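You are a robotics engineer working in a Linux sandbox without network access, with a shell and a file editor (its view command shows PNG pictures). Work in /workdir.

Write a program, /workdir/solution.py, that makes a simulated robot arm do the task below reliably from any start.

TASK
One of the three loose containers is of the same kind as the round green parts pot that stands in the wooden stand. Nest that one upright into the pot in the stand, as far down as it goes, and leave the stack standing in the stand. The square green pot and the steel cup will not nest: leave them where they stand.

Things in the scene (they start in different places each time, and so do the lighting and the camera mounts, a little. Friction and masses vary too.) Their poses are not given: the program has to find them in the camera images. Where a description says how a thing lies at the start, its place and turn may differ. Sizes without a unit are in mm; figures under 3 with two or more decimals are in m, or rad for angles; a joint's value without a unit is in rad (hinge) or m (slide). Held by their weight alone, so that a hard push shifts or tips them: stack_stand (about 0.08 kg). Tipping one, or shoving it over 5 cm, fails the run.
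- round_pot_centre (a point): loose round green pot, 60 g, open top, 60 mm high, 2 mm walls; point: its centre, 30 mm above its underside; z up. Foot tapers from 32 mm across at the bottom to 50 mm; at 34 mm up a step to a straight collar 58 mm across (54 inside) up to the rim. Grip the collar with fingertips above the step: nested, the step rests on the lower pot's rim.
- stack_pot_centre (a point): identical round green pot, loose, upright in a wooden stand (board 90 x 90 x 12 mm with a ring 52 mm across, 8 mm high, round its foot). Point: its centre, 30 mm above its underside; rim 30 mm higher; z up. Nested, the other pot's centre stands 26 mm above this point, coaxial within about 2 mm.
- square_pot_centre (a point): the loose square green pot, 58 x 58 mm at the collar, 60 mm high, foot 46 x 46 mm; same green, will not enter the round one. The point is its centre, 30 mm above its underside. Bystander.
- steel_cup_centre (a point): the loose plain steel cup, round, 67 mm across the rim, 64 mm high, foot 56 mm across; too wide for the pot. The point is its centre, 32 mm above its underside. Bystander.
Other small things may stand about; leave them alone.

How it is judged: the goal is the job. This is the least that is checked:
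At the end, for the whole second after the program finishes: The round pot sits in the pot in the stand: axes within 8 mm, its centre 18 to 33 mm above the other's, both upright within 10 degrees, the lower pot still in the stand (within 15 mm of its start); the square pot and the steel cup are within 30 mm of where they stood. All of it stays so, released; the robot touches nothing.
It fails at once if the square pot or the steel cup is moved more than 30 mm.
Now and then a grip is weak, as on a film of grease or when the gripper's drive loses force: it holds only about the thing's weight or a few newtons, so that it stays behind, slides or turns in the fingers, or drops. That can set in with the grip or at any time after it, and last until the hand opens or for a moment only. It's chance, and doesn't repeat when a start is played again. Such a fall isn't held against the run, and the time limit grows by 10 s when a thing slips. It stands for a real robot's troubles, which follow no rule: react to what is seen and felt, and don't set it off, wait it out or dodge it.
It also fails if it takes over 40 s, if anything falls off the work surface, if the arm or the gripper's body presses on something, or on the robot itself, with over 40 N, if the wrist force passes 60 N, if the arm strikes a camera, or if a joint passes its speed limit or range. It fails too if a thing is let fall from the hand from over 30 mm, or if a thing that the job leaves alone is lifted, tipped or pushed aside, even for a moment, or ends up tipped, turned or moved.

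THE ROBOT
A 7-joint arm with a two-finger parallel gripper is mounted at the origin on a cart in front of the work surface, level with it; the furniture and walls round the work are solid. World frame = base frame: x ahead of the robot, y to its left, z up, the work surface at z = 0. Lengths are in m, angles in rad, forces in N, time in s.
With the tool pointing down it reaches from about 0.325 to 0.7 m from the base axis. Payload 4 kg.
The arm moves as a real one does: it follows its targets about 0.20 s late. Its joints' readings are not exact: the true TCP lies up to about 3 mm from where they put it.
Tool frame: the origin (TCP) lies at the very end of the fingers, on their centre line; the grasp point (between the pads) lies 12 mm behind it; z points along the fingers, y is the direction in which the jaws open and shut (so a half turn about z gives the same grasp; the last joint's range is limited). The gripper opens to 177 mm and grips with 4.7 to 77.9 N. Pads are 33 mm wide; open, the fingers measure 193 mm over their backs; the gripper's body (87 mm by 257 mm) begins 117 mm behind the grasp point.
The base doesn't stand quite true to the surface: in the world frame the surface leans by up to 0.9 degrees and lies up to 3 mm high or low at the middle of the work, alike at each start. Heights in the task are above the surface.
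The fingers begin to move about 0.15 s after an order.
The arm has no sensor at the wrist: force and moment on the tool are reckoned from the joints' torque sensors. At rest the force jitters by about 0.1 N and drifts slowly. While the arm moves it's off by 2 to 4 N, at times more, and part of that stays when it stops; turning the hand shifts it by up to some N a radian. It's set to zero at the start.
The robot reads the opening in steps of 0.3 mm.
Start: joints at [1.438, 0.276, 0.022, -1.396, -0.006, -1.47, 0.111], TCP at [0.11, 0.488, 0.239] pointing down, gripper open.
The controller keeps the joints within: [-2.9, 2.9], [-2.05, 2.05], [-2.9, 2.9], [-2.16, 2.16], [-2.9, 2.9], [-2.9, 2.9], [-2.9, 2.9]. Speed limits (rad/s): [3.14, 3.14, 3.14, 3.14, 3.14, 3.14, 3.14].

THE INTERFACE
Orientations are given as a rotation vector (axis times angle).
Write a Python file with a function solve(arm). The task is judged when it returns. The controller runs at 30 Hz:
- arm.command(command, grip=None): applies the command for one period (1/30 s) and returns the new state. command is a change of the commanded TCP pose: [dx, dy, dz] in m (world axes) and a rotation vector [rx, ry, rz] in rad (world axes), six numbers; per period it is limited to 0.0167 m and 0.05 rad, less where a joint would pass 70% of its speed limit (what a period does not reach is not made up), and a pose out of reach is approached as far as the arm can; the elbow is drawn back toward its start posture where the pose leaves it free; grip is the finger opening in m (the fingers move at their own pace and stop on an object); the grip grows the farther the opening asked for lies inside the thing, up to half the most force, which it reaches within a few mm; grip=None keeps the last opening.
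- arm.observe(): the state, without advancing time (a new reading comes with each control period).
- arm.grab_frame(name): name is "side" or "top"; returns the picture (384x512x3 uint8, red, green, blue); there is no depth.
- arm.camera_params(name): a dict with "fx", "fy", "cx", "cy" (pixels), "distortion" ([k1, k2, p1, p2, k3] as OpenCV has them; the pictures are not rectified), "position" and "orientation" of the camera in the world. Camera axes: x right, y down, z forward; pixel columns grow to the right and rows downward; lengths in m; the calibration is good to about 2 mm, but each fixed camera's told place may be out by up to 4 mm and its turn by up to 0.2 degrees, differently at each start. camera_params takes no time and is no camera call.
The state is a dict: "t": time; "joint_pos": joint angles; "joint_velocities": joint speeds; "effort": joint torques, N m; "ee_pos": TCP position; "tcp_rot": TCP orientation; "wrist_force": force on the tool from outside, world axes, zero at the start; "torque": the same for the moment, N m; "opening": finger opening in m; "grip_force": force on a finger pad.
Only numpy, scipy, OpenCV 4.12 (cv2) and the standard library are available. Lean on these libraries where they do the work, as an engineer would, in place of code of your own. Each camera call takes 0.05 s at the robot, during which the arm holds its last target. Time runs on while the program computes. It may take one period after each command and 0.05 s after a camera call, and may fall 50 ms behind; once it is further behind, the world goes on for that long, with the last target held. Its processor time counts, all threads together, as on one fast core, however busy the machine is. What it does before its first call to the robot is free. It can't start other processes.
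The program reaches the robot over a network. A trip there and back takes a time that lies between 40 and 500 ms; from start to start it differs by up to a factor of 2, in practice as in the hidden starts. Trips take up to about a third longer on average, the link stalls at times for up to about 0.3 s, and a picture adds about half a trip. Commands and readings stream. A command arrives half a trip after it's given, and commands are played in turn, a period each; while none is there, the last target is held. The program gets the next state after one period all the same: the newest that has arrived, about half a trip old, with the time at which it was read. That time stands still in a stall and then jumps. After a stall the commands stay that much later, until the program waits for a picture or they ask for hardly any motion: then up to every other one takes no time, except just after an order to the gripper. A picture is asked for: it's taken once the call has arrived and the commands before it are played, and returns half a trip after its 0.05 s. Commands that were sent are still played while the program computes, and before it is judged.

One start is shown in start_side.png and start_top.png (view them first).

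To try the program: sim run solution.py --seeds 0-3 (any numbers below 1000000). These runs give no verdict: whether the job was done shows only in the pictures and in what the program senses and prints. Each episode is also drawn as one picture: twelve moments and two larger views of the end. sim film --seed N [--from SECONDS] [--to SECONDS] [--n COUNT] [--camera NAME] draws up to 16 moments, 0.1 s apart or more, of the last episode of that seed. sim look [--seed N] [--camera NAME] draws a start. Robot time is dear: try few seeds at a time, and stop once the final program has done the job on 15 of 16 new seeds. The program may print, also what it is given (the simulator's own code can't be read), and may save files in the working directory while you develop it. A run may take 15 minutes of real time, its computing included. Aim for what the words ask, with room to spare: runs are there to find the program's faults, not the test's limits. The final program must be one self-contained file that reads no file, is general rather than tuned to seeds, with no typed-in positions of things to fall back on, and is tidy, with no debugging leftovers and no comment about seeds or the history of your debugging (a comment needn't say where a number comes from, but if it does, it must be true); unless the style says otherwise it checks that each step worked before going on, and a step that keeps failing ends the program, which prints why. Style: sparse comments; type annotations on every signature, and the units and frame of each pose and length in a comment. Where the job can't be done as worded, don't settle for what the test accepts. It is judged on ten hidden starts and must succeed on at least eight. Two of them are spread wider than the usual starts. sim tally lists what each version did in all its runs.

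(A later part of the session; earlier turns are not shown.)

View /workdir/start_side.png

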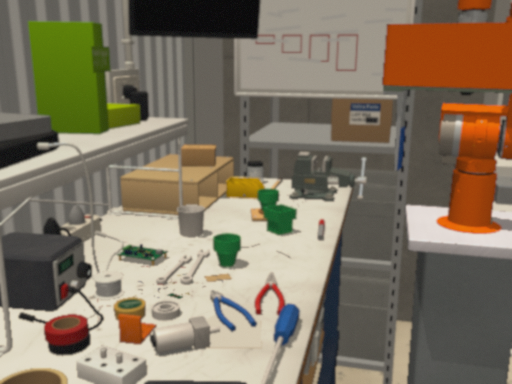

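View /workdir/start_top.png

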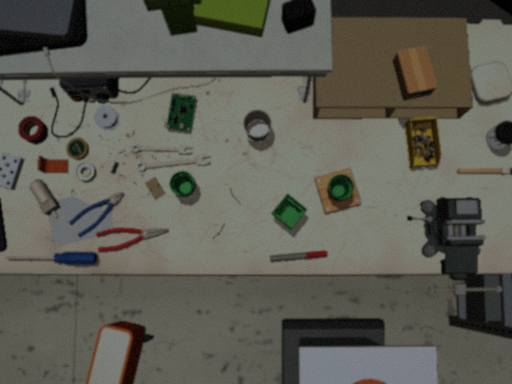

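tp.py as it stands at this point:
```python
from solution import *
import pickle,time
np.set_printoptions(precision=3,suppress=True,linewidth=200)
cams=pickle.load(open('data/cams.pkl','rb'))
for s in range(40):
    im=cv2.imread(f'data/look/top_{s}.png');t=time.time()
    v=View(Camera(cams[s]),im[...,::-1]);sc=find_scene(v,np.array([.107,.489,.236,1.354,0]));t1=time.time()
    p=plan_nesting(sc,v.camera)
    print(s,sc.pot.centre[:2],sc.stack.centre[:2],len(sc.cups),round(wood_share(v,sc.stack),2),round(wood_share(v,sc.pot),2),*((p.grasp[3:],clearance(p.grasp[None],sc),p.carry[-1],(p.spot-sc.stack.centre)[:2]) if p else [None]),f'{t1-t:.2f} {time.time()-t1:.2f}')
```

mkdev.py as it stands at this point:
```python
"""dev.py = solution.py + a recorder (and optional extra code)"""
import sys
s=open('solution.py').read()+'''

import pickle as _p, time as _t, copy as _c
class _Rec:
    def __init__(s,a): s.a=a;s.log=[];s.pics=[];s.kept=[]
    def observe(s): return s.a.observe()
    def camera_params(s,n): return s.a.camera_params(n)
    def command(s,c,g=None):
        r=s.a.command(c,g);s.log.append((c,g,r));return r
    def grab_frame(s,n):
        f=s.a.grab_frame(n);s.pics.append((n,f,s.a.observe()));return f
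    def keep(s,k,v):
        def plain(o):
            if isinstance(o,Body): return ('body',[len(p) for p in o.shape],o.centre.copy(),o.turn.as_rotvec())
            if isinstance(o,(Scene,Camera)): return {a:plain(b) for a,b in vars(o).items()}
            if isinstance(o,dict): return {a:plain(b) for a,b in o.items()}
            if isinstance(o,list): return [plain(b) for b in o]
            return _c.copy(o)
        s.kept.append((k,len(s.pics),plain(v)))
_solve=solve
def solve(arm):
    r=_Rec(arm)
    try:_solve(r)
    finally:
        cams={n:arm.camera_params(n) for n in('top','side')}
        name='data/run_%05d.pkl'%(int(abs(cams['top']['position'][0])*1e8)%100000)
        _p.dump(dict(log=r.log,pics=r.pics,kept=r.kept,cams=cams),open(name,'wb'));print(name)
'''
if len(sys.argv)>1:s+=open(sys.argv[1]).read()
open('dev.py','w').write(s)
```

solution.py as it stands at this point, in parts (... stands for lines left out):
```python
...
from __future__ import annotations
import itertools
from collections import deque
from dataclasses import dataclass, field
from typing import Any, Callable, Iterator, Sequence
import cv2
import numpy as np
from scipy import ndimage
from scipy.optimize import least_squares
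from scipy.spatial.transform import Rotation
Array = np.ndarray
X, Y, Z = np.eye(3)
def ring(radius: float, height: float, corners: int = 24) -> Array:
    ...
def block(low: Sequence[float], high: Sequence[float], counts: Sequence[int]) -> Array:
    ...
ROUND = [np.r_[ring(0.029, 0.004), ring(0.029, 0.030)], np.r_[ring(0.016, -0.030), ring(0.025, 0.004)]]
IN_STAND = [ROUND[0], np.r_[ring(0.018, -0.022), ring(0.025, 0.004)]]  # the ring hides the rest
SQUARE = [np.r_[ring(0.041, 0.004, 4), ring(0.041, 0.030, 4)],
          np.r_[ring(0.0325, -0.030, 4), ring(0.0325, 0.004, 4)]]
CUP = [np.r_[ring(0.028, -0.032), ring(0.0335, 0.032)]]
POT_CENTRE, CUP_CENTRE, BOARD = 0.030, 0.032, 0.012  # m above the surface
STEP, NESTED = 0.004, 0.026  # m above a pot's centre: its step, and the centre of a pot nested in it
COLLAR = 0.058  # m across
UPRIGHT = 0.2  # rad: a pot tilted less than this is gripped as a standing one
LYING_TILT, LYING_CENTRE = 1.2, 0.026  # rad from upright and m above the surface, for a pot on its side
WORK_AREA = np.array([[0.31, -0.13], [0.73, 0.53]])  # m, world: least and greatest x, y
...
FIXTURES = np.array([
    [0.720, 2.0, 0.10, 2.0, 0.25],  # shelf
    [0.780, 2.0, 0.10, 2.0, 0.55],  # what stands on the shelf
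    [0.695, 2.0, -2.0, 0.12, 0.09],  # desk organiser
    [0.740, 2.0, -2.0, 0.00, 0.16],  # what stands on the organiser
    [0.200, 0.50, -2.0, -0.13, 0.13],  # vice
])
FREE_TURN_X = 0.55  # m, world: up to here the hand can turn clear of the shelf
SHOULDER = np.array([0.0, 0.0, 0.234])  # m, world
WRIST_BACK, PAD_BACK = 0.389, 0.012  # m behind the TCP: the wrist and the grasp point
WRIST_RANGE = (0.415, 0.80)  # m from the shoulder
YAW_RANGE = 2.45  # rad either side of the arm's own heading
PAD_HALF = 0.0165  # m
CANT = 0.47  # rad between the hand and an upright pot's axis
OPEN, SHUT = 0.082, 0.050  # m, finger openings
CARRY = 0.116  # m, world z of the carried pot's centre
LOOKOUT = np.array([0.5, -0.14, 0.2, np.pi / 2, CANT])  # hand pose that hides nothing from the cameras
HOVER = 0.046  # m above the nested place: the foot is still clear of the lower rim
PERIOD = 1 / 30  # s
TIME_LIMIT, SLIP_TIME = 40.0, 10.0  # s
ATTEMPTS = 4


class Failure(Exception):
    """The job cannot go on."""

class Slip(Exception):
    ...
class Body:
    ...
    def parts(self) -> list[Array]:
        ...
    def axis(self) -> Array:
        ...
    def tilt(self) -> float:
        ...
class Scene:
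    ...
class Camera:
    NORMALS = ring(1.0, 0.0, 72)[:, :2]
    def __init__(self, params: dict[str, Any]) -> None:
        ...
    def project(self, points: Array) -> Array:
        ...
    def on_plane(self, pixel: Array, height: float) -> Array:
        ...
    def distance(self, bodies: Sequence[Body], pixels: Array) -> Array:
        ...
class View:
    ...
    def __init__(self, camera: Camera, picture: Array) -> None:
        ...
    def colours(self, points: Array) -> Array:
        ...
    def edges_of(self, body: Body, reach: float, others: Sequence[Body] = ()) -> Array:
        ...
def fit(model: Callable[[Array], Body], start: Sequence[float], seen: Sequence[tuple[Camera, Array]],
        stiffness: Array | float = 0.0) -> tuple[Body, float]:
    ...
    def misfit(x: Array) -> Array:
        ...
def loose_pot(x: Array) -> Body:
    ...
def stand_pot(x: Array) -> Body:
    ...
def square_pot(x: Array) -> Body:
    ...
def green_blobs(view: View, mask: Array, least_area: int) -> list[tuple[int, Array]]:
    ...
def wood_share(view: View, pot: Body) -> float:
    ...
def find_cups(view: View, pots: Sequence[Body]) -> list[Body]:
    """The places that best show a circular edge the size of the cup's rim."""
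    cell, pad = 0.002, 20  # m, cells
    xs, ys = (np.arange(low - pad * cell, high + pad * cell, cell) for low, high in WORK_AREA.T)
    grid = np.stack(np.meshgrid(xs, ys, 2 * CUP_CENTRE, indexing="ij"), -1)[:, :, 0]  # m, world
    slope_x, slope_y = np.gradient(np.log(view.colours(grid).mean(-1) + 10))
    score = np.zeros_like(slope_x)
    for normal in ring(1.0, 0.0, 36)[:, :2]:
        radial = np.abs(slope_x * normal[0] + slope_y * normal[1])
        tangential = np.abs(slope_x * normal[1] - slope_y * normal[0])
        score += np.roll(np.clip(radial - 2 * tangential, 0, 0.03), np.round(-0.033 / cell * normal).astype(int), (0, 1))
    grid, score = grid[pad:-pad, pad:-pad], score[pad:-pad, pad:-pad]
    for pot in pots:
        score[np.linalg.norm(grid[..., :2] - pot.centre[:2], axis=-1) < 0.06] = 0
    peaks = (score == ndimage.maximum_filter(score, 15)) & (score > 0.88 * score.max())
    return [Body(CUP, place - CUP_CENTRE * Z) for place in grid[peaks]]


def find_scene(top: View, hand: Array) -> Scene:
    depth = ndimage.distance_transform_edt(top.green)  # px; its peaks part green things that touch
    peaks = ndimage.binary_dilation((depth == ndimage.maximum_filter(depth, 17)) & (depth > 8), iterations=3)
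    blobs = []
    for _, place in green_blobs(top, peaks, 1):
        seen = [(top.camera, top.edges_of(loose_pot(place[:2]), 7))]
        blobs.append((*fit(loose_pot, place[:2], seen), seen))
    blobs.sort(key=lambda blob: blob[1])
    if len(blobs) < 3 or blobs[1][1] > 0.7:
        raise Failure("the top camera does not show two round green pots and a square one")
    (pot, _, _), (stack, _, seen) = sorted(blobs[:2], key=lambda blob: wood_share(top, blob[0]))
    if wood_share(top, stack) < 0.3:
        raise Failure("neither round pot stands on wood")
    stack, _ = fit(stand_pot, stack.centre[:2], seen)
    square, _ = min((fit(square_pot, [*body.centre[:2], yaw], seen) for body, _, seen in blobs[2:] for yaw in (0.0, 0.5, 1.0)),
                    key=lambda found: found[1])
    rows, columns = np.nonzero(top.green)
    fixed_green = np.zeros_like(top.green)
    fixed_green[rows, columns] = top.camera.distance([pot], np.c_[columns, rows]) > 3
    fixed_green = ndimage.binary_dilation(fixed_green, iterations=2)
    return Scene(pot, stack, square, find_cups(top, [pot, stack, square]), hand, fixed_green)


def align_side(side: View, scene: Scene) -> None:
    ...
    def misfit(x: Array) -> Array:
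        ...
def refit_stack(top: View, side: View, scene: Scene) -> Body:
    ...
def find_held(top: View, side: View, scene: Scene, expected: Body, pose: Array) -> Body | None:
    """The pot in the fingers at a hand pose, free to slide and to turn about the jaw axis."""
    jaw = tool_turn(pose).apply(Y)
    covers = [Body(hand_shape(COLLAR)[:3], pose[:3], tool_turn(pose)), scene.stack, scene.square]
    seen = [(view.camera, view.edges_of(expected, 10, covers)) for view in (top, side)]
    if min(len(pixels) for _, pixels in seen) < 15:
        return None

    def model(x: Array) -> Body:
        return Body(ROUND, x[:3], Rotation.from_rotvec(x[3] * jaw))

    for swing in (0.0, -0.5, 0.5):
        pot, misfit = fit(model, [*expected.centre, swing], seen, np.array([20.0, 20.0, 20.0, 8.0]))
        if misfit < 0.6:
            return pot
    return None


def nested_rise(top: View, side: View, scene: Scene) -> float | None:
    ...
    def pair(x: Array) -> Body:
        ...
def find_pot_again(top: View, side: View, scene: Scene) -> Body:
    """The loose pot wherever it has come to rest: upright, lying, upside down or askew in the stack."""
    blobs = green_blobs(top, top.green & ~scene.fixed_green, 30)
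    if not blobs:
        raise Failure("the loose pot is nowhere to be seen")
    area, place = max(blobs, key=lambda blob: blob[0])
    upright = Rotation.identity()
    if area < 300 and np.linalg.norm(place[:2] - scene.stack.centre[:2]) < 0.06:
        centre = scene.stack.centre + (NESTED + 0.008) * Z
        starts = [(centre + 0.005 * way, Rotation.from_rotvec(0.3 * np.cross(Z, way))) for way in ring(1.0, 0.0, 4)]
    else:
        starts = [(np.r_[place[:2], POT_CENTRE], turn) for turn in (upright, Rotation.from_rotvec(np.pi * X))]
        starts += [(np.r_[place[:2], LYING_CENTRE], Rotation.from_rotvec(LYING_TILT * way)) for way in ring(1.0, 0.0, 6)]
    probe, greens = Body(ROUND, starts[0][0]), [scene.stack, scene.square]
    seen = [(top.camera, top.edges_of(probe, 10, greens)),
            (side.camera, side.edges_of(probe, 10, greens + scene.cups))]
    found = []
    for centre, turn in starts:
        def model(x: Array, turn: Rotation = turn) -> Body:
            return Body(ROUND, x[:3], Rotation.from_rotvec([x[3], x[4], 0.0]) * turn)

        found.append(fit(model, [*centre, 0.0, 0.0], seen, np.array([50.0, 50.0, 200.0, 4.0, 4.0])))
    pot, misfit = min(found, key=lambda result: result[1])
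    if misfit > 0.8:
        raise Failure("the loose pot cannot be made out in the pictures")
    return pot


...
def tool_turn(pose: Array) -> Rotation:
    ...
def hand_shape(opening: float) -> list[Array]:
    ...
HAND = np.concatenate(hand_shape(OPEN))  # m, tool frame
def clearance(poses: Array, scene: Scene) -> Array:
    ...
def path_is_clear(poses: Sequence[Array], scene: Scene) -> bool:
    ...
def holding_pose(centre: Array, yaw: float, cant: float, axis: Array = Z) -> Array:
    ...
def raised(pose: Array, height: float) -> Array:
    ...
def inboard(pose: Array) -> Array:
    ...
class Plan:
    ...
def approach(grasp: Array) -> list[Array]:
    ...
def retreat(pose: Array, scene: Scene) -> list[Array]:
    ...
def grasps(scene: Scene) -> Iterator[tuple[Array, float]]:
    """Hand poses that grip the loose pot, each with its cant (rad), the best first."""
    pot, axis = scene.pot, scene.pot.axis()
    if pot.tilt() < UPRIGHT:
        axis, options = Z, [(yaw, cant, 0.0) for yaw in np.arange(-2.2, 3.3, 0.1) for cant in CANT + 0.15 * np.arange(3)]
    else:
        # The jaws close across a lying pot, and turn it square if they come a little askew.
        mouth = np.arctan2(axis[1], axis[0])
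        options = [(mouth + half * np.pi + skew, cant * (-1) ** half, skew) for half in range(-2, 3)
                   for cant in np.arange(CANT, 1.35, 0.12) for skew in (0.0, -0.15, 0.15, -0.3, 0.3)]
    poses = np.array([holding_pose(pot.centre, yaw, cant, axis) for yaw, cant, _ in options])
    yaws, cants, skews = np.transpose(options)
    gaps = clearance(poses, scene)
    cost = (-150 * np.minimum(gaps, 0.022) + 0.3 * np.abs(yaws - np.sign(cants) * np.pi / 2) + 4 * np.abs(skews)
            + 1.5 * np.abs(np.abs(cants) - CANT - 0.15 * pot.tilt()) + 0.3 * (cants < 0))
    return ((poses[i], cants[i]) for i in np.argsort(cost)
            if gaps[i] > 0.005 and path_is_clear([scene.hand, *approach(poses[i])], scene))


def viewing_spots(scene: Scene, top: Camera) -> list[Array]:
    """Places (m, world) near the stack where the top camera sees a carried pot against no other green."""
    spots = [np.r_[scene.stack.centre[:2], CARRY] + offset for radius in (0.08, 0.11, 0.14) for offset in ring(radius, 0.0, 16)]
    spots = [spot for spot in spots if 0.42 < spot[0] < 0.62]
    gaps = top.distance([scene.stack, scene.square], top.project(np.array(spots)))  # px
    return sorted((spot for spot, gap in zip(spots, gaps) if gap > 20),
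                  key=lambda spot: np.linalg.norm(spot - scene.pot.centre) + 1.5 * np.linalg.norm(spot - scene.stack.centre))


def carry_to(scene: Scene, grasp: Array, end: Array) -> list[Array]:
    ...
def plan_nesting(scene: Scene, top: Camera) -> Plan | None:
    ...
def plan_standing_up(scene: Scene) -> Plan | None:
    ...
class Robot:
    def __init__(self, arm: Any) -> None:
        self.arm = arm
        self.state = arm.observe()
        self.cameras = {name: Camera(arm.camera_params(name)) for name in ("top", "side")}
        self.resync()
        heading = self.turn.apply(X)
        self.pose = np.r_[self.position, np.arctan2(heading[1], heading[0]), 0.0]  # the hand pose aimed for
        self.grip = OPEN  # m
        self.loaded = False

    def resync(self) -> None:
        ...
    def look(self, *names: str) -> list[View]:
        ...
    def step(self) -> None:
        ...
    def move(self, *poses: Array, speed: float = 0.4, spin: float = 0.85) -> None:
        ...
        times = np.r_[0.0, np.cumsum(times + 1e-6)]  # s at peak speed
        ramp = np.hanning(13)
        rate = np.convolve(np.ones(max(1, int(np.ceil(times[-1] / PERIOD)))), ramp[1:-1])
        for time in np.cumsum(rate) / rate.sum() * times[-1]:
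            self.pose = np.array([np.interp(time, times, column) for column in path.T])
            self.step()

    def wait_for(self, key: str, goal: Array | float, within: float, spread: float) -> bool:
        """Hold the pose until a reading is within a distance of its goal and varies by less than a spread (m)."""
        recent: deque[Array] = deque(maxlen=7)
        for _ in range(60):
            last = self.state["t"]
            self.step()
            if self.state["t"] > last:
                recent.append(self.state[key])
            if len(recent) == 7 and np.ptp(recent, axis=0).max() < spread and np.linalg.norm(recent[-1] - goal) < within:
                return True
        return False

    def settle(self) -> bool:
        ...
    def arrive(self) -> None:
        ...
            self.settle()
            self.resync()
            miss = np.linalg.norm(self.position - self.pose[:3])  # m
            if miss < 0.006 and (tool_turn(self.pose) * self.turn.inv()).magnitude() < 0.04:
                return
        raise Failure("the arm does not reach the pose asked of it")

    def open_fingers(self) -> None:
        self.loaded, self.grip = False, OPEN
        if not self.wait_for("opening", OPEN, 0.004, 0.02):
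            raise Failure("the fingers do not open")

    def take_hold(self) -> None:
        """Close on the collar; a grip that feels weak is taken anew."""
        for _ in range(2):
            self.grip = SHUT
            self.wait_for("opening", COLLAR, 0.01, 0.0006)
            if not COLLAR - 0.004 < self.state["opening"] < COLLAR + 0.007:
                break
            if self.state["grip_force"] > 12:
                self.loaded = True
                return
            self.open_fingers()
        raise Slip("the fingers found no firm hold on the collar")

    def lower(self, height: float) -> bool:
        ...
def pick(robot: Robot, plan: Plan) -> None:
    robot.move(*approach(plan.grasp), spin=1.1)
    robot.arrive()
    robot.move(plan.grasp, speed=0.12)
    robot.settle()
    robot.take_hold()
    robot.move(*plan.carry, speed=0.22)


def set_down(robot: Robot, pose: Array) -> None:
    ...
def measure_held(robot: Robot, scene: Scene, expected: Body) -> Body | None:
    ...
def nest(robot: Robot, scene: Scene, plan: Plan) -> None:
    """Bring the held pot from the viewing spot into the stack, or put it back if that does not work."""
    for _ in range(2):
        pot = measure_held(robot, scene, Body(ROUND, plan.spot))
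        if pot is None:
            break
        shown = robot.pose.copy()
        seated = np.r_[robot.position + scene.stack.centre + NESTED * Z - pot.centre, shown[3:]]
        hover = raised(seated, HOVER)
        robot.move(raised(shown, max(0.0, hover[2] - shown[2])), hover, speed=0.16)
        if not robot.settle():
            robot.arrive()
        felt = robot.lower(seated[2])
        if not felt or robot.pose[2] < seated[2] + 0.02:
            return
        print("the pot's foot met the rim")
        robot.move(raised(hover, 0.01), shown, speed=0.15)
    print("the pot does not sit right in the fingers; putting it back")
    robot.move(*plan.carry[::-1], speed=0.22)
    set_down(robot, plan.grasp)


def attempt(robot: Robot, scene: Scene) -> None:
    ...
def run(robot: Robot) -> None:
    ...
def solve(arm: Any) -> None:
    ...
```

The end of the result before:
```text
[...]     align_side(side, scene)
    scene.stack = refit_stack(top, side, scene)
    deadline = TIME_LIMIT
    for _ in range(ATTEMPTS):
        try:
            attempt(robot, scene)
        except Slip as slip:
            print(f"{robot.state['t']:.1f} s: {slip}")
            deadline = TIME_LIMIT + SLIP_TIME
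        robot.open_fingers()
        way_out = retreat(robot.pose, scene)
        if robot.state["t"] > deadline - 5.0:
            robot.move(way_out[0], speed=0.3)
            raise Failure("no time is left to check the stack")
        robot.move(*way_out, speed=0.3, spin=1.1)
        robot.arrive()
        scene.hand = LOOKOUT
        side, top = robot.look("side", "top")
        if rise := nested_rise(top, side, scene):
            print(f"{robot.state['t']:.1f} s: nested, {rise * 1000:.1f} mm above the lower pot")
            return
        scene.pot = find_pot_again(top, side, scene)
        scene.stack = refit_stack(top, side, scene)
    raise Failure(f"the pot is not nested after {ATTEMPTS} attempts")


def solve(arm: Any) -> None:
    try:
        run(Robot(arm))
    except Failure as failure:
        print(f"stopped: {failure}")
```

```bash
cd /workdir; cat > th.py <<'E'
import glob,pickle,solution as S
from solution import *
np.set_printoptions(precision=3,suppress=True,linewidth=200)
def body(b,sh): return Body(sh,b[2],Rotation.from_rotvec(b[3]))
_fit=S.fit
for f in sorted(glob.glob('data/run_*')):
    D=pickle.load(open(f,'rb'))
    if not D['kept'] or 'inset' not in D['kept'][-1][2]['cams']['side']:continue
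    _,n,k=D['kept'][-1];V={}
    for nm,p,_ in D['pics'][n-2:n]:
        c=Camera(D['cams'][nm]);c.matrix=k['cams'][nm]['matrix'];c.inset=k['cams'][nm]['inset'];V[nm]=View(c,p)
    sc=Scene(None,body(k['scene']['stack'],IN_STAND),body(k['scene']['square'],SQUARE),[],None,None);o=[]
    for w in(8,25,50):
        S.fit=lambda m,s,seen,st:_fit(m,s,seen,np.r_[st[:3],w])
        p=find_held(V['top'],V['side'],sc,body(k['expected'],ROUND),k['pose']);o.append(np.r_[p.axis()[1],(p.centre-k['expected'][2])[1]*1e3])
    print(f,*o)
E
python th.py
```

```text
data/run_02470.pkl [ 0.015 -0.174] [ 0.007 -0.031] [0.003 0.031]
data/run_32854.pkl [0.018 1.51 ] [0.013 1.617] [0.004 1.788]
data/run_42664.pkl [0.013 1.558] [0.006 1.677] [0.002 1.729]
data/run_45033.pkl [ 0.024 20.981] [ 0.019 21.072] [ 0.013 21.184]
data/run_46833.pkl [0.015 0.289] [0.008 0.411] [0.003 0.503]
data/run_51295.pkl [0.06  0.388] [0.057 0.449] [0.044 0.702]
data/run_60308.pkl [ 0.026 -2.626] [ 0.015 -2.461] [ 0.008 -2.342]
data/run_62832.pkl [ 0.05 -4.64] [ 0.043 -4.586] [ 0.039 -4.545]
data/run_75240.pkl [ 0.024 -0.346] [ 0.014 -0.238] [ 0.004 -0.1  ]
data/run_75595.pkl [0.043 4.941] [0.039 5.027] [0.038 5.043]
data/run_76187.pkl [ 0.059 23.07 ] [ 0.045 23.466] [ 0.004 24.607]
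data/run_76350.pkl [ 0.029 15.727] [ 0.027 15.763] [ 0.019 15.917]
data/run_78908.pkl [0.041 0.448] [0.03  0.659] [0.007 1.097]
data/run_79597.pkl [0.026 2.217] [0.022 2.298] [0.013 2.44 ]
data/run_96514.pkl [0.048 2.973] [0.031 3.339] [0.029 3.374]
```

```bash
cd /workdir; python - <<'E'
s=open('solution.py').read()
def rep(a,b):
    global s
    assert s.count(a)==1,a
    s=s.replace(a,b)
rep("np.array([20.0, 20.0, 20.0, 8.0])","np.array([20.0, 20.0, 20.0, 20.0])")
rep("seen, np.array([20.0, 20.0, 20.0, 20.0]))","seen, 20.0)")
rep("for _, pixels in seen) < 15:","for _, pixels in seen) < 10:")
rep('''        score += np.roll(np.clip(radial - 2 * tangential, 0, 0.03), np.round(-0.033 / cell * normal).astype(int), (0, 1))
''','''        to_centre = np.round(-0.033 / cell * normal).astype(int)  # cells
        score += np.roll(np.clip(radial - 2 * tangential, 0, 0.03), to_centre, (0, 1))
''')
rep('''    square, _ = min((fit(square_pot, [*body.centre[:2], yaw], seen) for body, _, seen in blobs[2:] for yaw in (0.0, 0.5, 1.0)),
                    key=lambda found: found[1])
''','''    squares = [fit(square_pot, [*body.centre[:2], yaw], seen) for body, _, seen in blobs[2:] for yaw in (0.0, 0.5, 1.0)]
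    square, _ = min(squares, key=lambda found: found[1])
''')
rep('''        axis, options = Z, [(yaw, cant, 0.0) for yaw in np.arange(-2.2, 3.3, 0.1) for cant in CANT + 0.15 * np.arange(3)]
''','''        axis = Z
        options = [(yaw, cant, 0.0) for yaw in np.arange(-2.2, 3.3, 0.1) for cant in CANT + 0.15 * np.arange(3)]
''')
rep('''    spots = [np.r_[scene.stack.centre[:2], CARRY] + offset for radius in (0.08, 0.11, 0.14) for offset in ring(radius, 0.0, 16)]
    spots = [spot for spot in spots if 0.42 < spot[0] < 0.62]
    gaps = top.distance([scene.stack, scene.square], top.project(np.array(spots)))  # px
    return sorted((spot for spot, gap in zip(spots, gaps) if gap > 20),
                  key=lambda spot: np.linalg.norm(spot - scene.pot.centre) + 1.5 * np.linalg.norm(spot - scene.stack.centre))
''','''    spots = np.concatenate([ring(radius, CARRY, 16) for radius in (0.08, 0.11, 0.14)]) + scene.stack.centre * [1, 1, 0]
    gaps = top.distance([scene.stack, scene.square], top.project(spots))  # px
    spots = spots[(gaps > 20) & (spots[:, 0] > 0.42) & (spots[:, 0] < 0.62)]
    detour = np.linalg.norm(spots - scene.pot.centre, axis=1) + 1.5 * np.linalg.norm(spots - scene.stack.centre, axis=1)
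    return list(spots[np.argsort(detour)])
''')
rep('''            if len(recent) == 7 and np.ptp(recent, axis=0).max() < spread and np.linalg.norm(recent[-1] - goal) < within:
''','''            steady = len(recent) == recent.maxlen and np.ptp(recent, axis=0).max() < spread
            if steady and np.linalg.norm(recent[-1] - goal) < within:
''')
rep('''    upright = Rotation.identity()
''','')
rep("for turn in (upright, Rotation.from_rotvec(np.pi * X))]","for turn in Rotation.from_rotvec([0 * X, np.pi * X])]")
rep("        starts += [(np.r_[place[:2], LYING_CENTRE], Rotation.from_rotvec(LYING_TILT * way)) for way in ring(1.0, 0.0, 6)]",
"        starts += [(np.r_[place[:2], LYING_CENTRE], turn) for turn in Rotation.from_rotvec(ring(LYING_TILT, 0.0, 6))]")
rep('''        robot.move(plan.grasp''','''        robot.move(plan.grasp''') if 0 else None
rep('''    robot.settle()
    robot.take_hold()''','''    if not robot.settle():
        raise Failure("the hand does not get down to the pot")
    robot.take_hold()''')
rep("        self.pose = np.r_[self.position, np.arctan2","        self.pose = np.r_[self.position, np.arctan2")
open('solution.py','w').write(s)
E
awk 'length>120{print NR": "length}' solution.py; sed -n 305,405p solution.py; python tp.py | grep -c None
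python - <<'E'
import pickle
from solution import *
D=pickle.load(open('/workdir/data/run_32854.pkl','rb'));top,side=[View(Camera(D['cams'][n]),p) for n,p,_ in D['pics'][:2]]
sc=find_scene(top,None);align_side(side,sc);sc.stack=refit_stack(top,side,sc)
t2,s2=[View(v.camera,p[1]) for v,p in zip((top,side),D['pics'][2:4])];p=find_pot_again(t2,s2,sc);print(p.centre,p.tilt(),nested_rise(t2,s2,sc))
E
sim run solution.py --seeds 200-207
```

```text
        return None

    def model(x: Array) -> Body:
        return Body(ROUND, x[:3], Rotation.from_rotvec(x[3] * jaw))

    for swing in (0.0, -0.5, 0.5):
        pot, misfit = fit(model, [*expected.centre, swing], seen, 20.0)
        if misfit < 0.6:
            return pot
    return None


def nested_rise(top: View, side: View, scene: Scene) -> float | None:
    """The upper pot's height (m) over the lower, if the stand holds two upright pots fully nested."""
    def pair(x: Array) -> Body:
        return Body(IN_STAND + [part + x[2] * Z for part in ROUND], np.r_[x[:2], scene.stack.centre[2]])

    start = np.r_[scene.stack.centre[:2], NESTED]  # m: x, y (world) and the upper pot's rise
    seen = [(top.camera, top.edges_of(pair(start), 6, [scene.square])),
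            (side.camera, side.edges_of(pair(start), 6, [scene.square, *scene.cups]))]
    both, misfit = fit(pair, start, seen)
    rise = both.shape[2][0, 2] - both.shape[0][0, 2]  # m
    pixels = seen[1][1]
    upper_edges = (np.abs(side.camera.distance([both], pixels)) < 1) & (side.camera.distance([scene.stack], pixels) > 3)
    strays = green_blobs(top, top.green & ~scene.fixed_green, 300)
    nested = misfit < 0.7 and abs(rise - NESTED) < 0.004 and upper_edges.sum() >= 12 and not strays
    return float(rise) if nested else None


def find_pot_again(top: View, side: View, scene: Scene) -> Body:
    """The loose pot wherever it has come to rest: upright, lying, upside down or askew in the stack."""
    blobs = green_blobs(top, top.green & ~scene.fixed_green, 30)
    if not blobs:
        raise Failure("the loose pot is nowhere to be seen")
    area, place = max(blobs, key=lambda blob: blob[0])
    if area < 300 and np.linalg.norm(place[:2] - scene.stack.centre[:2]) < 0.06:
        centre = scene.stack.centre + (NESTED + 0.008) * Z
        starts = [(centre + 0.005 * way, Rotation.from_rotvec(0.3 * np.cross(Z, way))) for way in ring(1.0, 0.0, 4)]
    else:
        starts = [(np.r_[place[:2], POT_CENTRE], turn) for turn in Rotation.from_rotvec([0 * X, np.pi * X])]
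        starts += [(np.r_[place[:2], LYING_CENTRE], turn) for turn in Rotation.from_rotvec(ring(LYING_TILT, 0.0, 6))]
    probe, greens = Body(ROUND, starts[0][0]), [scene.stack, scene.square]
    seen = [(top.camera, top.edges_of(probe, 10, greens)),
            (side.camera, side.edges_of(probe, 10, greens + scene.cups))]
    found = []
    for centre, turn in starts:
        def model(x: Array, turn: Rotation = turn) -> Body:
            return Body(ROUND, x[:3], Rotation.from_rotvec([x[3], x[4], 0.0]) * turn)

        found.append(fit(model, [*centre, 0.0, 0.0], seen, np.array([50.0, 50.0, 200.0, 4.0, 4.0])))
    pot, misfit = min(found, key=lambda result: result[1])
    if misfit > 0.8:
        raise Failure("the loose pot cannot be made out in the pictures")
    return pot


# ---------------------------------------------------------------- planning

def tool_turn(pose: Array) -> Rotation:
    """Tool frame to world for one hand pose or several."""
    return Rotation.from_euler("ZYX", np.stack([pose[..., 3], -pose[..., 4], np.full_like(pose[..., 3], np.pi)], -1))


def hand_shape(opening: float) -> list[Array]:
    """Points (m, tool frame) that fill the two fingers, the body with its plug, and the wrist."""
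    finger = block((-PAD_HALF, opening / 2, -0.129), (PAD_HALF, opening / 2 + 0.008, 0.0), (3, 2, 9))
    return [finger, finger * [1, -1, 1],
            block((-0.0435, -0.1285, -0.235), (0.0435, 0.1285, -0.129), (2, 9, 4)),
            block((-0.075, -0.04, -0.20), (-0.0435, 0.04, -0.12), (2, 2, 2)),
            block((-0.06, -0.06, -0.45), (0.06, 0.06, -0.28), (2, 2, 3))]


HAND = np.concatenate(hand_shape(OPEN))  # m, tool frame


def clearance(poses: Array, scene: Scene) -> Array:
    """Least gap (m) between the open hand and its surroundings at each pose; -1 if out of reach."""
    matrices = tool_turn(poses).as_matrix()
    x, y, z = np.moveaxis(matrices @ HAND.T + poses[:, :3, None], 1, 0)  # m, world
    gap = z
    for x0, x1, y0, y1, top in FIXTURES:
        gap = np.minimum(gap, np.max([x0 - x, x - x1, y0 - y, y - y1, z - top], axis=0))
    posts = [(scene.stack, 0.029, 0.072), (scene.stack, 0.064, BOARD), (scene.square, 0.041, 0.06)]  # radius, top (m)
    for body, radius, top in posts + [(cup, 0.036, 0.064) for cup in scene.cups]:
        gap = np.minimum(gap, np.maximum(np.hypot(x - body.centre[0], y - body.centre[1]) - radius, z - top))
    wrist = poses[:, :3] - WRIST_BACK * matrices[:, :, 2] - SHOULDER
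    stretch = np.linalg.norm(wrist, axis=1)
    twist = np.abs(poses[:, 3] - np.arctan2(wrist[:, 1], wrist[:, 0]))
    return np.where((stretch > WRIST_RANGE[0]) & (stretch < WRIST_RANGE[1]) & (twist < YAW_RANGE), gap.min(1), -1.0)


def path_is_clear(poses: Sequence[Array], scene: Scene) -> bool:
    steps = np.concatenate([np.linspace(a, b, 8) for a, b in zip(poses, poses[1:])])
    return bool(clearance(steps, scene).min() > 0.005)


def holding_pose(centre: Array, yaw: float, cant: float, axis: Array = Z) -> Array:
    """The hand pose that holds a pot's collar with the fingertips just above its step.

    The pot's centre (m) and axis are in the world frame; cant is the angle (rad) from the hand to that axis.
    """
0
[0.44010477 0.20623072 0.02604971] 1.2363604201298615 None
seed 200: ran (16.04 s, 0.23 s of it while the program computed)
  peaks (forces smoothed over 0.04 s; joint_speed as a share of its limit): {'wrist_N': 6.1, 'joint_speed': 0.64}
  printed:
    14.7 s: nested, 26.6 mm above the lower pot
seed 201: ran (18.77 s, 0.21 s of it while the program computed)
  peaks (forces smoothed over 0.04 s; joint_speed as a share of its limit): {'wrist_N': 7.8, 'joint_speed': 0.45}
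  printed:
    17.4 s: nested, 26.8 mm above the lower pot
seed 202: ran (19.1 s, 0.24 s of it while the program computed)
  peaks (forces smoothed over 0.04 s; joint_speed as a share of its limit): {'wrist_N': 7.61, 'joint_speed': 0.61}
  printed:
    17.7 s: nested, 26.1 mm above the lower pot
seed 203: ran (18.56 s, 0.24 s of it while the program computed)
  peaks (forces smoothed over 0.04 s; joint_speed as a share of its limit): {'wrist_N': 5.61, 'joint_speed': 0.36}
  printed:
    17.2 s: nested, 26.8 mm above the lower pot
seed 204: ran (19.73 s, 0.22 s of it while the program computed)
  peaks (forces smoothed over 0.04 s; joint_speed as a share of its limit): {'wrist_N': 8.56, 'joint_speed': 0.56}
  printed:
    18.4 s: nested, 27.3 mm above the lower pot
seed 205: ran (18.55 s, 0.21 s of it while the program computed)
  peaks (forces smoothed over 0.04 s; joint_speed as a share of its limit): {'wrist_N': 6.27, 'joint_speed': 0.37}
  printed:
    17.2 s: nested, 26.4 mm above the lower pot
seed 206: ran (17.38 s, 0.22 s of it while the program computed)
  peaks (forces smoothed over 0.04 s; joint_speed as a share of its limit): {'wrist_N': 8.11, 'joint_speed': 0.62}
  printed:
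    16.1 s: nested, 26.9 mm above the lower pot
seed 207: ran (18.07 s, 0.2 s of it while the program computed)
  peaks (forces smoothed over 0.04 s; joint_speed as a share of its limit): {'wrist_N': 6.21, 'joint_speed': 0.56}
  printed:
    16.7 s: nested, 25.8 mm above the lower pot
seed 200 drawn, picture: /workdir/pics/film_29_200.png
seed 201 drawn, picture: /workdir/pics/film_29_201.png
seed 202 drawn, picture: /workdir/pics/film_29_202.png
seed 203 drawn, picture: /workdir/pics/film_29_203.png
seed 204 drawn, picture: /workdir/pics/film_29_204.png
seed 205 drawn, picture: /workdir/pics/film_29_205.png
seed 206 drawn, picture: /workdir/pics/film_29_206.png
seed 207 drawn, picture: /workdir/pics/film_29_207.png
8 run
```

```bash
cd /workdir; sim run solution.py --seeds 208-215
```

View /workdir/pics/film_29_204.png

```text
seed 208: ran (18.25 s, 0.23 s of it while the program computed)
  peaks (forces smoothed over 0.04 s; joint_speed as a share of its limit): {'wrist_N': 8.65, 'joint_speed': 0.57}
  printed:
    16.9 s: nested, 26.4 mm above the lower pot
seed 209: ran (18.33 s, 0.23 s of it while the program computed)
  peaks (forces smoothed over 0.04 s; joint_speed as a share of its limit): {'wrist_N': 8.71, 'joint_speed': 0.45}
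  printed:
    17.0 s: nested, 26.4 mm above the lower pot
seed 210: ran (5.04 s, 0.23 s of it while the program computed)
  peaks (forces smoothed over 0.04 s; joint_speed as a share of its limit): {'wrist_N': 3.98, 'joint_speed': 0.69}
  printed:
    stopped: the arm does not reach the pose asked of it
seed 211: ran (18.87 s, 0.23 s of it while the program computed)
  peaks (forces smoothed over 0.04 s; joint_speed as a share of its limit): {'wrist_N': 3.76, 'joint_speed': 0.62}
  printed:
    17.5 s: nested, 26.1 mm above the lower pot
seed 212: ran (17.32 s, 0.22 s of it while the program computed)
  peaks (forces smoothed over 0.04 s; joint_speed as a share of its limit): {'wrist_N': 7.92, 'joint_speed': 0.68}
  printed:
    16.0 s: nested, 26.3 mm above the lower pot
seed 213: ran (17.55 s, 0.19 s of it while the program computed)
  peaks (forces smoothed over 0.04 s; joint_speed as a share of its limit): {'wrist_N': 10.13, 'joint_speed': 0.57}
  printed:
    16.2 s: nested, 25.8 mm above the lower pot
seed 214: ran (19.8 s, 0.19 s of it while the program computed)
  peaks (forces smoothed over 0.04 s; joint_speed as a share of its limit): {'wrist_N': 10.37, 'joint_speed': 0.51}
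  printed:
    18.4 s: nested, 26.5 mm above the lower pot
seed 215: ran (18.25 s, 0.22 s of it while the program computed)
  peaks (forces smoothed over 0.04 s; joint_speed as a share of its limit): {'wrist_N': 5.54, 'joint_speed': 0.6}
  printed:
    16.9 s: nested, 26.7 mm above the lower pot
seed 208 drawn, picture: /workdir/pics/film_37_208.png
seed 209 drawn, picture: /workdir/pics/film_37_209.png
seed 210 drawn, picture: /workdir/pics/film_37_210.png
seed 211 drawn, picture: /workdir/pics/film_37_211.png
seed 212 drawn, picture: /workdir/pics/film_37_212.png
seed 213 drawn, picture: /workdir/pics/film_37_213.png
seed 214 drawn, picture: /workdir/pics/film_37_214.png
seed 215 drawn, picture: /workdir/pics/film_37_215.png
8 run
```

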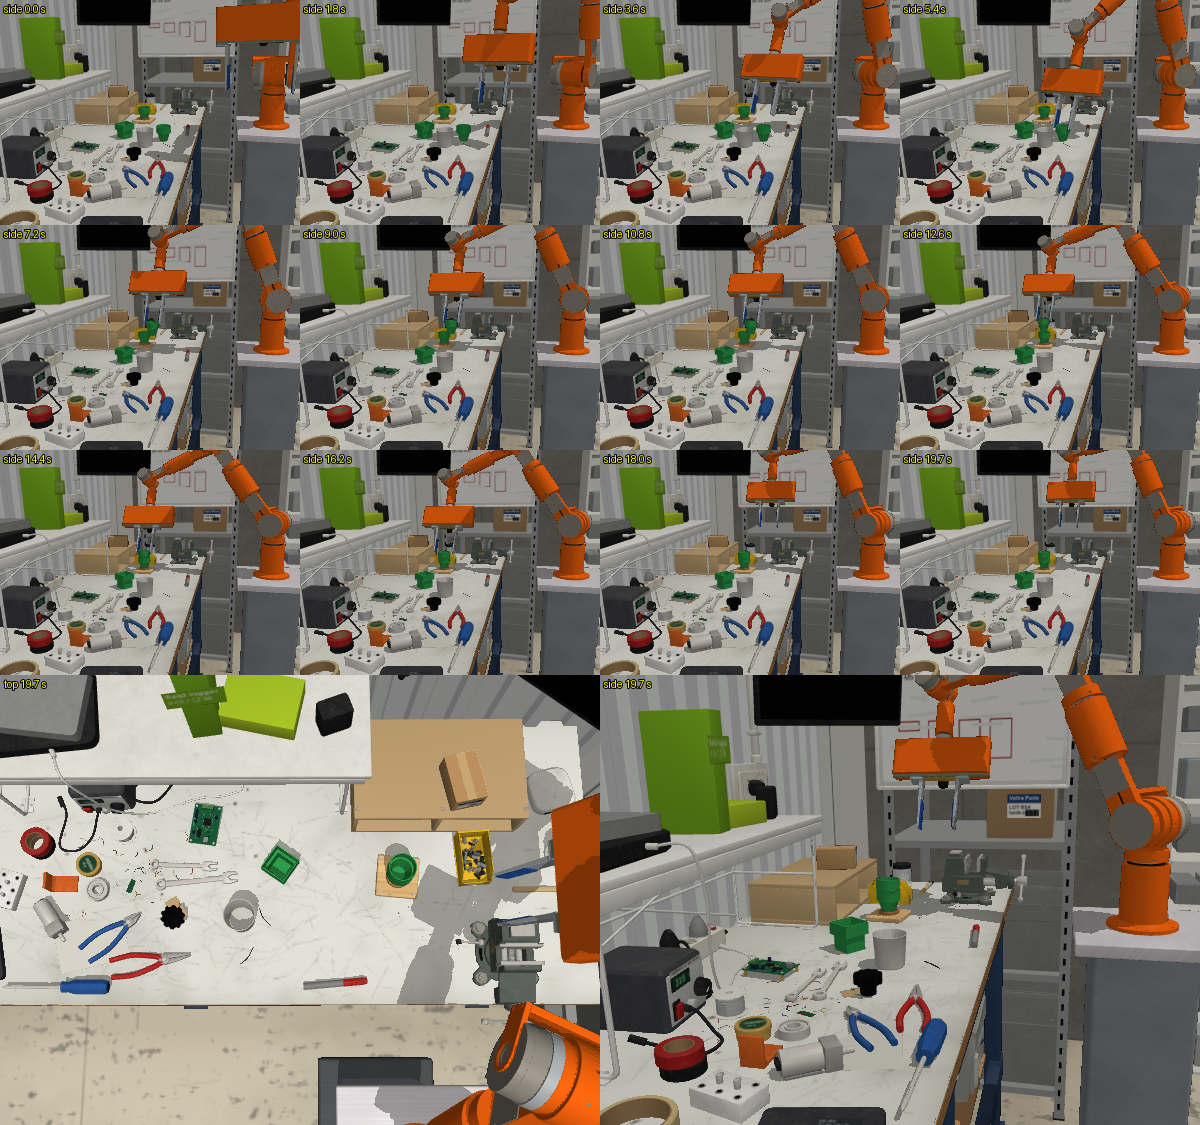

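```bash
cd /workdir; cat > x_arr.py <<'E'
_rs=Robot.resync
def rs(self):
    _rs(self)
    if hasattr(self,'pose'):print(self.state['t'],self.pose.round(3),(self.position-self.pose[:3]).round(4),round((tool_turn(self.pose)*self.turn.inv()).magnitude(),3),self.state['joint_pos'].round(2))
Robot.resync=rs
def take_hold(self): raise Failure('enough')
Robot.take_hold=take_hold
E
python mkdev.py x_arr.py; sim run dev.py --seeds 210
```

```text
seed 210: ran (5.04 s, 0.21 s of it while the program computed)
  peaks (forces smoothed over 0.04 s; joint_speed as a share of its limit): {'wrist_N': 3.92, 'joint_speed': 0.69}
  printed:
    2.9583 [0.398 0.292 0.105 1.6   0.47 ] [-0.0038  0.0035  0.0036] 0.013 [ 0.56  0.27 -0.19 -1.83  0.6  -0.96 -1.54]
    3.2 [0.398 0.292 0.105 1.6   0.47 ] [-0.0035  0.0036  0.0045] 0.013 [ 0.55  0.27 -0.17 -1.83  0.59 -0.96 -1.53]
    3.425 [0.398 0.292 0.105 1.6   0.47 ] [-0.003   0.0036  0.0046] 0.006 [ 0.53  0.26 -0.15 -1.84  0.59 -0.96 -1.54]
    stopped: the arm does not reach the pose asked of it
    data/run_95926.pkl
seed 210 drawn, picture: /workdir/pics/film_38_210.png
1 run
```

```bash
cd /workdir; python - <<'E'
s=open('solution.py').read()
def rep(a,b):
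    global s
    assert s.count(a)==1,a
    s=s.replace(a,b)
def between(a,b,new):
    global s
    i=s.index(a);j=s.index(b,i) if b else len(s);s=s[:i]+new+s[j:]
between("    def wait_for","    def open_fingers",'''    def wait_for(self, error: Callable[[], Array | float], within: float, spread: float) -> bool:
        """Hold the pose until an error (m) is within a bound and varies by less than a spread; False on timeout."""
        recent: deque[Array | float] = deque(maxlen=7)
        for _ in range(60):
            last = self.state["t"]
            self.step()
            if self.state["t"] > last:
                recent.append(error())
            steady = len(recent) == recent.maxlen and np.ptp(recent, axis=0).max() < spread
            if steady and np.linalg.norm(recent[-1]) < within:
                return True
        return False

    def miss(self) -> Array:
        """How far (m, world) the hand reads from self.pose; the turn counts by its sweep at 0.15 m."""
        turn = Rotation.from_rotvec(self.state["tcp_rot"]) * tool_turn(self.pose).inv()
        return np.r_[self.state["ee_pos"] - self.pose[:3], 0.15 * turn.as_rotvec()]

    def settle(self) -> bool:
        return self.wait_for(self.miss, 0.01, 0.001)

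    def arrive(self) -> None:
        """Come to rest at self.pose by the joints' readings."""
        for _ in range(3):
            self.settle()
            self.resync()
            if np.linalg.norm(self.miss()) < 0.007:
                return
            for _ in range(int(RESPONSE / PERIOD)):
                self.step()
        raise Failure("the arm does not reach the pose asked of it")

''')
rep('self.wait_for("opening", OPEN, 0.004, 0.02)','self.wait_for(lambda: self.state["opening"] - OPEN, 0.004, 0.02)')
rep('self.wait_for("opening", COLLAR, 0.01, 0.0006)','self.wait_for(lambda: self.state["opening"] - COLLAR, 0.01, 0.0006)')
rep("TIME_LIMIT, SLIP","RESPONSE = 0.7  # s allowed for a command to show in the readings\nTIME_LIMIT, SLIP")
open('solution.py','w').write(s)
E
awk 'length>120{print NR": "length}' solution.py; sim run solution.py --seeds 210; sim run solution.py --seeds 300-307
```

```text
seed 210: ran (16.97 s, 0.21 s of it while the program computed)
  peaks (forces smoothed over 0.04 s; joint_speed as a share of its limit): {'wrist_N': 9.8, 'joint_speed': 0.69}
  printed:
    15.6 s: nested, 27.4 mm above the lower pot
seed 210 drawn, picture: /workdir/pics/film_39_210.png
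1 run
seed 300: ran (16.83 s, 0.27 s of it while the program computed)
  peaks (forces smoothed over 0.04 s; joint_speed as a share of its limit): {'wrist_N': 9.45, 'joint_speed': 0.63}
  printed:
    15.5 s: nested, 27.3 mm above the lower pot
seed 301: ran (17.42 s, 0.23 s of it while the program computed)
  peaks (forces smoothed over 0.04 s; joint_speed as a share of its limit): {'wrist_N': 7.26, 'joint_speed': 0.44}
  printed:
    16.1 s: nested, 25.6 mm above the lower pot
seed 302: ran (18.98 s, 0.2 s of it while the program computed)
  peaks (forces smoothed over 0.04 s; joint_speed as a share of its limit): {'wrist_N': 4.37, 'joint_speed': 0.57}
  printed:
    17.6 s: nested, 27.5 mm above the lower pot
seed 303: ran (17.24 s, 0.23 s of it while the program computed)
  peaks (forces smoothed over 0.04 s; joint_speed as a share of its limit): {'wrist_N': 6.79, 'joint_speed': 0.36}
  printed:
    15.9 s: nested, 26.2 mm above the lower pot
seed 304: ran (17.79 s, 0.23 s of it while the program computed)
  peaks (forces smoothed over 0.04 s; joint_speed as a share of its limit): {'wrist_N': 10.53, 'joint_speed': 0.47}
  printed:
    16.4 s: nested, 26.3 mm above the lower pot
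seed 305: ran (18.02 s, 0.19 s of it while the program computed)
  peaks (forces smoothed over 0.04 s; joint_speed as a share of its limit): {'wrist_N': 16.38, 'joint_speed': 0.63}
  printed:
    16.7 s: nested, 26.9 mm above the lower pot
seed 306: ran (17.36 s, 0.23 s of it while the program computed)
  peaks (forces smoothed over 0.04 s; joint_speed as a share of its limit): {'wrist_N': 7.92, 'joint_speed': 0.48}
  printed:
    16.0 s: nested, 26.3 mm above the lower pot
seed 307: ran (19.04 s, 0.23 s of it while the program computed)
  peaks (forces smoothed over 0.04 s; joint_speed as a share of its limit): {'wrist_N': 10.81, 'joint_speed': 0.68}
  printed:
    17.7 s: nested, 26.1 mm above the lower pot
seed 300 drawn, picture: /workdir/pics/film_47_300.png
seed 301 drawn, picture: /workdir/pics/film_47_301.png
seed 302 drawn, picture: /workdir/pics/film_47_302.png
seed 303 drawn, picture: /workdir/pics/film_47_303.png
seed 304 drawn, picture: /workdir/pics/film_47_304.png
seed 305 drawn, picture: /workdir/pics/film_47_305.png
seed 306 drawn, picture: /workdir/pics/film_47_306.png
seed 307 drawn, picture: /workdir/pics/film_47_307.png
8 run
```

```bash
cd /workdir; sim run solution.py --seeds 308-315
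```

```text
seed 308: ran (18.12 s, 0.24 s of it while the program computed)
  peaks (forces smoothed over 0.04 s; joint_speed as a share of its limit): {'wrist_N': 10.14, 'joint_speed': 0.54}
  printed:
    16.8 s: nested, 27.8 mm above the lower pot
seed 309: ran (19.59 s, 0.25 s of it while the program computed)
  peaks (forces smoothed over 0.04 s; joint_speed as a share of its limit): {'wrist_N': 5.81, 'joint_speed': 0.63}
  printed:
    18.2 s: nested, 26.1 mm above the lower pot
seed 310: ran (19.86 s, 0.27 s of it while the program computed)
  peaks (forces smoothed over 0.04 s; joint_speed as a share of its limit): {'wrist_N': 3.33, 'joint_speed': 0.53}
  printed:
    18.5 s: nested, 25.9 mm above the lower pot
seed 311: ran (16.68 s, 0.25 s of it while the program computed)
  peaks (forces smoothed over 0.04 s; joint_speed as a share of its limit): {'wrist_N': 8.27, 'joint_speed': 0.64}
  printed:
    15.3 s: nested, 26.9 mm above the lower pot
seed 312: ran (18.03 s, 0.2 s of it while the program computed)
  peaks (forces smoothed over 0.04 s; joint_speed as a share of its limit): {'wrist_N': 8.46, 'joint_speed': 0.47}
  printed:
    16.7 s: nested, 25.8 mm above the lower pot
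seed 313: ran (19.72 s, 0.2 s of it while the program computed)
  peaks (forces smoothed over 0.04 s; joint_speed as a share of its limit): {'wrist_N': 8.31, 'joint_speed': 0.59}
  printed:
    18.4 s: nested, 25.7 mm above the lower pot
seed 314: ran (17.44 s, 0.2 s of it while the program computed)
  peaks (forces smoothed over 0.04 s; joint_speed as a share of its limit): {'wrist_N': 7.3, 'joint_speed': 0.66}
  printed:
    16.1 s: nested, 25.8 mm above the lower pot
seed 315: ran (18.32 s, 0.43 s of it while the program computed)
  peaks (forces smoothed over 0.04 s; joint_speed as a share of its limit): {'wrist_N': 7.81, 'joint_speed': 0.56}
  printed:
    17.0 s: nested, 25.8 mm above the lower pot
seed 308 drawn, picture: /workdir/pics/film_55_308.png
seed 309 drawn, picture: /workdir/pics/film_55_309.png
seed 310 drawn, picture: /workdir/pics/film_55_310.png
seed 311 drawn, picture: /workdir/pics/film_55_311.png
seed 312 drawn, picture: /workdir/pics/film_55_312.png
seed 313 drawn, picture: /workdir/pics/film_55_313.png
seed 314 drawn, picture: /workdir/pics/film_55_314.png
seed 315 drawn, picture: /workdir/pics/film_55_315.png
8 run
```

```bash
cd /workdir; for s in $(seq 300 315); do f=$(sim film --seed $s --n 2 --camera top | cut -d' ' -f2); cp $f data/ends_$s.png; done; python - <<'E'
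import cv2,numpy as np,glob
ims=[];side=[]
for s in range(300,316):
    a=cv2.imread(f'data/ends_{s}.png')
    if s==300:print(a.shape)
    h=a.shape[0];w=h*4//3;A,B=a[:,:w],a[:,w:2*w]
    d=cv2.absdiff(A,B).max(2);o=(A*.6).astype(np.uint8);o[d>25]=(B[d>25]*.4+(0,0,150)).astype(np.uint8)
    ims.append(cv2.resize(o[int(.2*h):int(.76*h),int(.25*w):int(.85*w)],(380,266)))
    f=cv2.imread(glob.glob(f'pics/film_*_{s}.png')[0]);side.append(f[850:990,810:1000])
cv2.imwrite('m.png',np.vstack([np.hstack(ims[i:i+4]) for i in range(0,16,4)]+[np.hstack(side[:8]),np.hstack(side[8:])]))
E
sim tally | tail -8; grep -nE "DBG|seed|open\(|keep\(" solution.py; python - <<'E'
import ast
t=ast.parse(open('/workdir/solution.py').read())
print([n.name for n in ast.walk(t) if isinstance(n,ast.FunctionDef) and (n.returns is None or any(a.annotation is None and a.arg!='self' for a in n.args.args))])
E
```

View /workdir/m.png

```text
(450, 1200, 3)
version 6, dev.py: 6 runs, on seeds 100-105; peak wrist force 12 N, highest fall 0 mm, largest shift of a thing to be left alone 0 mm
version 7, dev.py: 1 runs, on seeds 13; peak wrist force 8 N, highest fall 4 mm, largest shift of a thing to be left alone 0 mm
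version 8, dev.py: 1 runs, on seeds 15; peak wrist force 7 N, highest fall 0 mm, largest shift of a thing to be left alone 0 mm
version 9, dev.py: 1 runs, on seeds 7; peak wrist force 8 N, highest fall 66 mm, largest shift of a thing to be left alone 0 mm
version 10, dev.py: 1 runs, on seeds 7; peak wrist force 8 N, highest fall 66 mm, largest shift of a thing to be left alone 0 mm
version 11, solution.py: 16 runs, on seeds 200-215; peak wrist force 10 N, highest fall 0 mm, largest shift of a thing to be left alone 0 mm
version 12, dev.py: 1 runs, on seeds 210; peak wrist force 4 N, highest fall 0 mm, largest shift of a thing to be left alone 0 mm
version 13, solution.py as it stands: 17 runs, on seeds 210,300-315; peak wrist force 16 N, highest fall 0 mm, largest shift of a thing to be left alone 0 mm
[]
```

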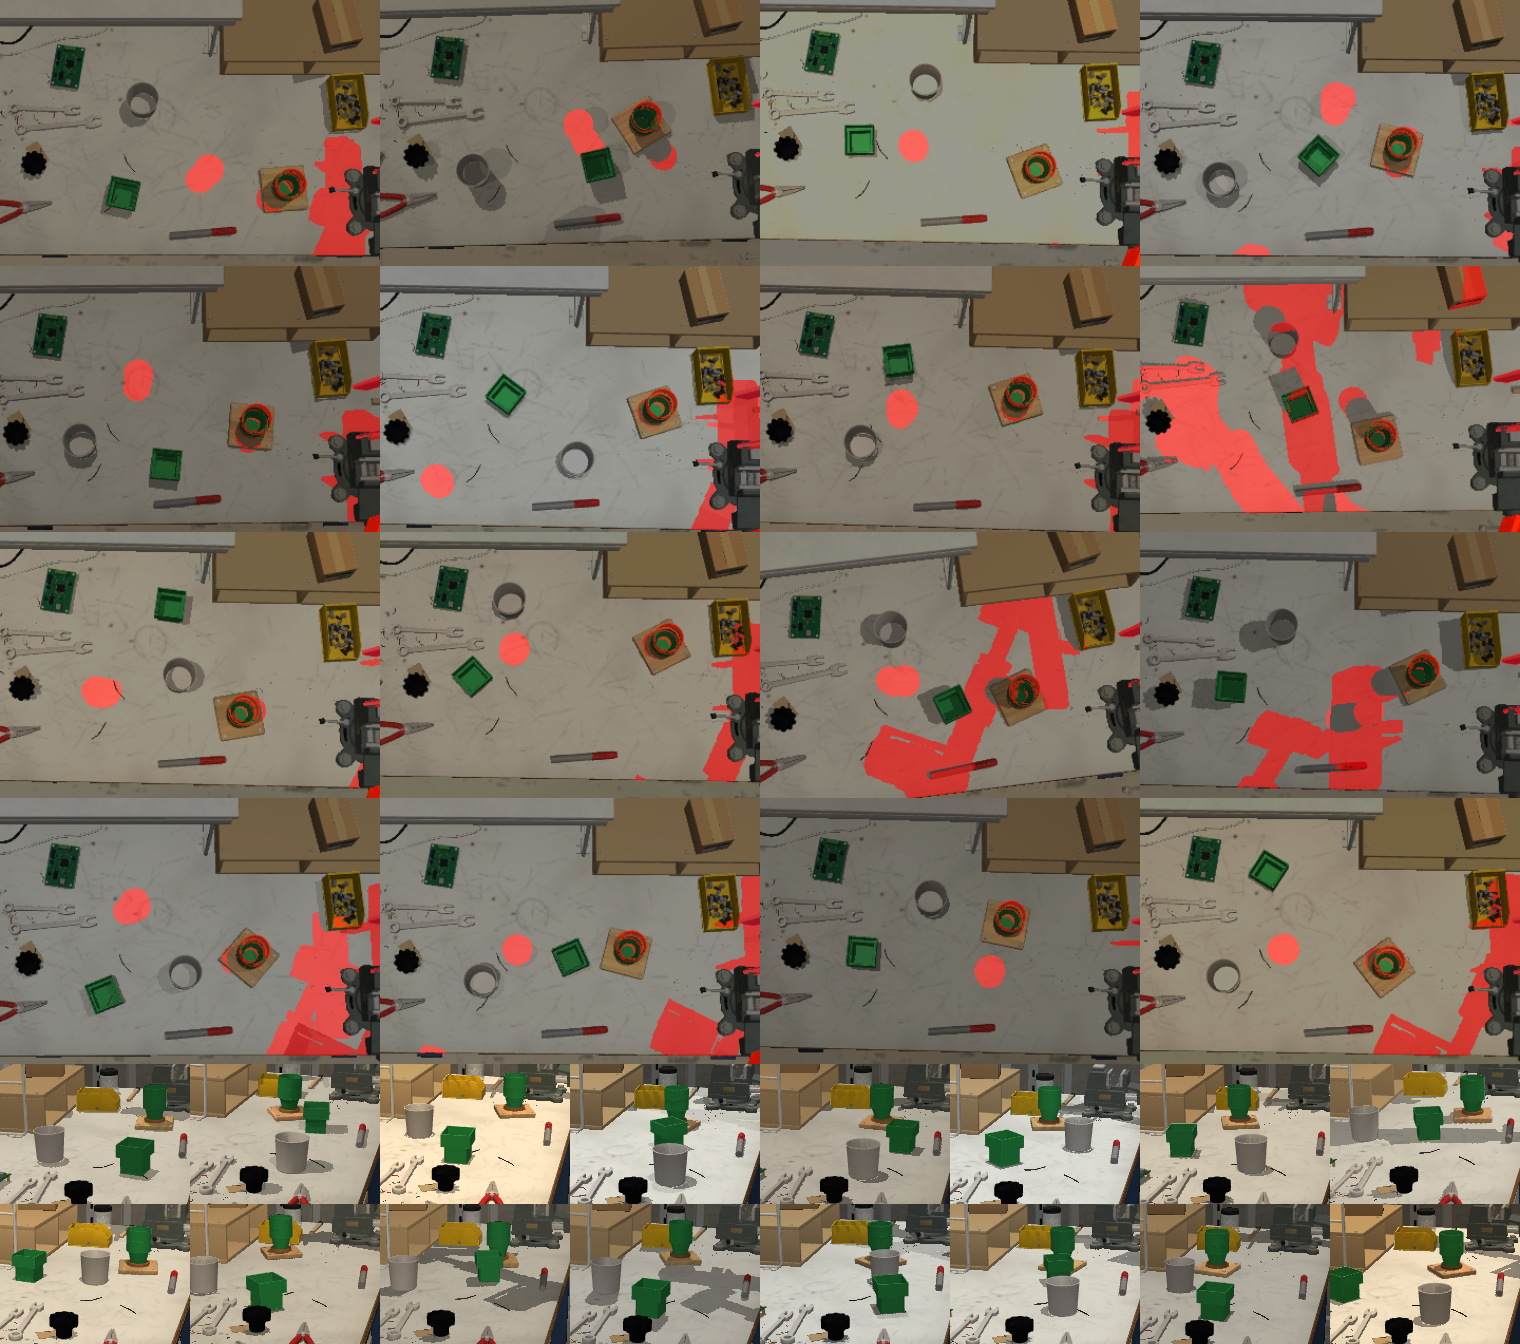

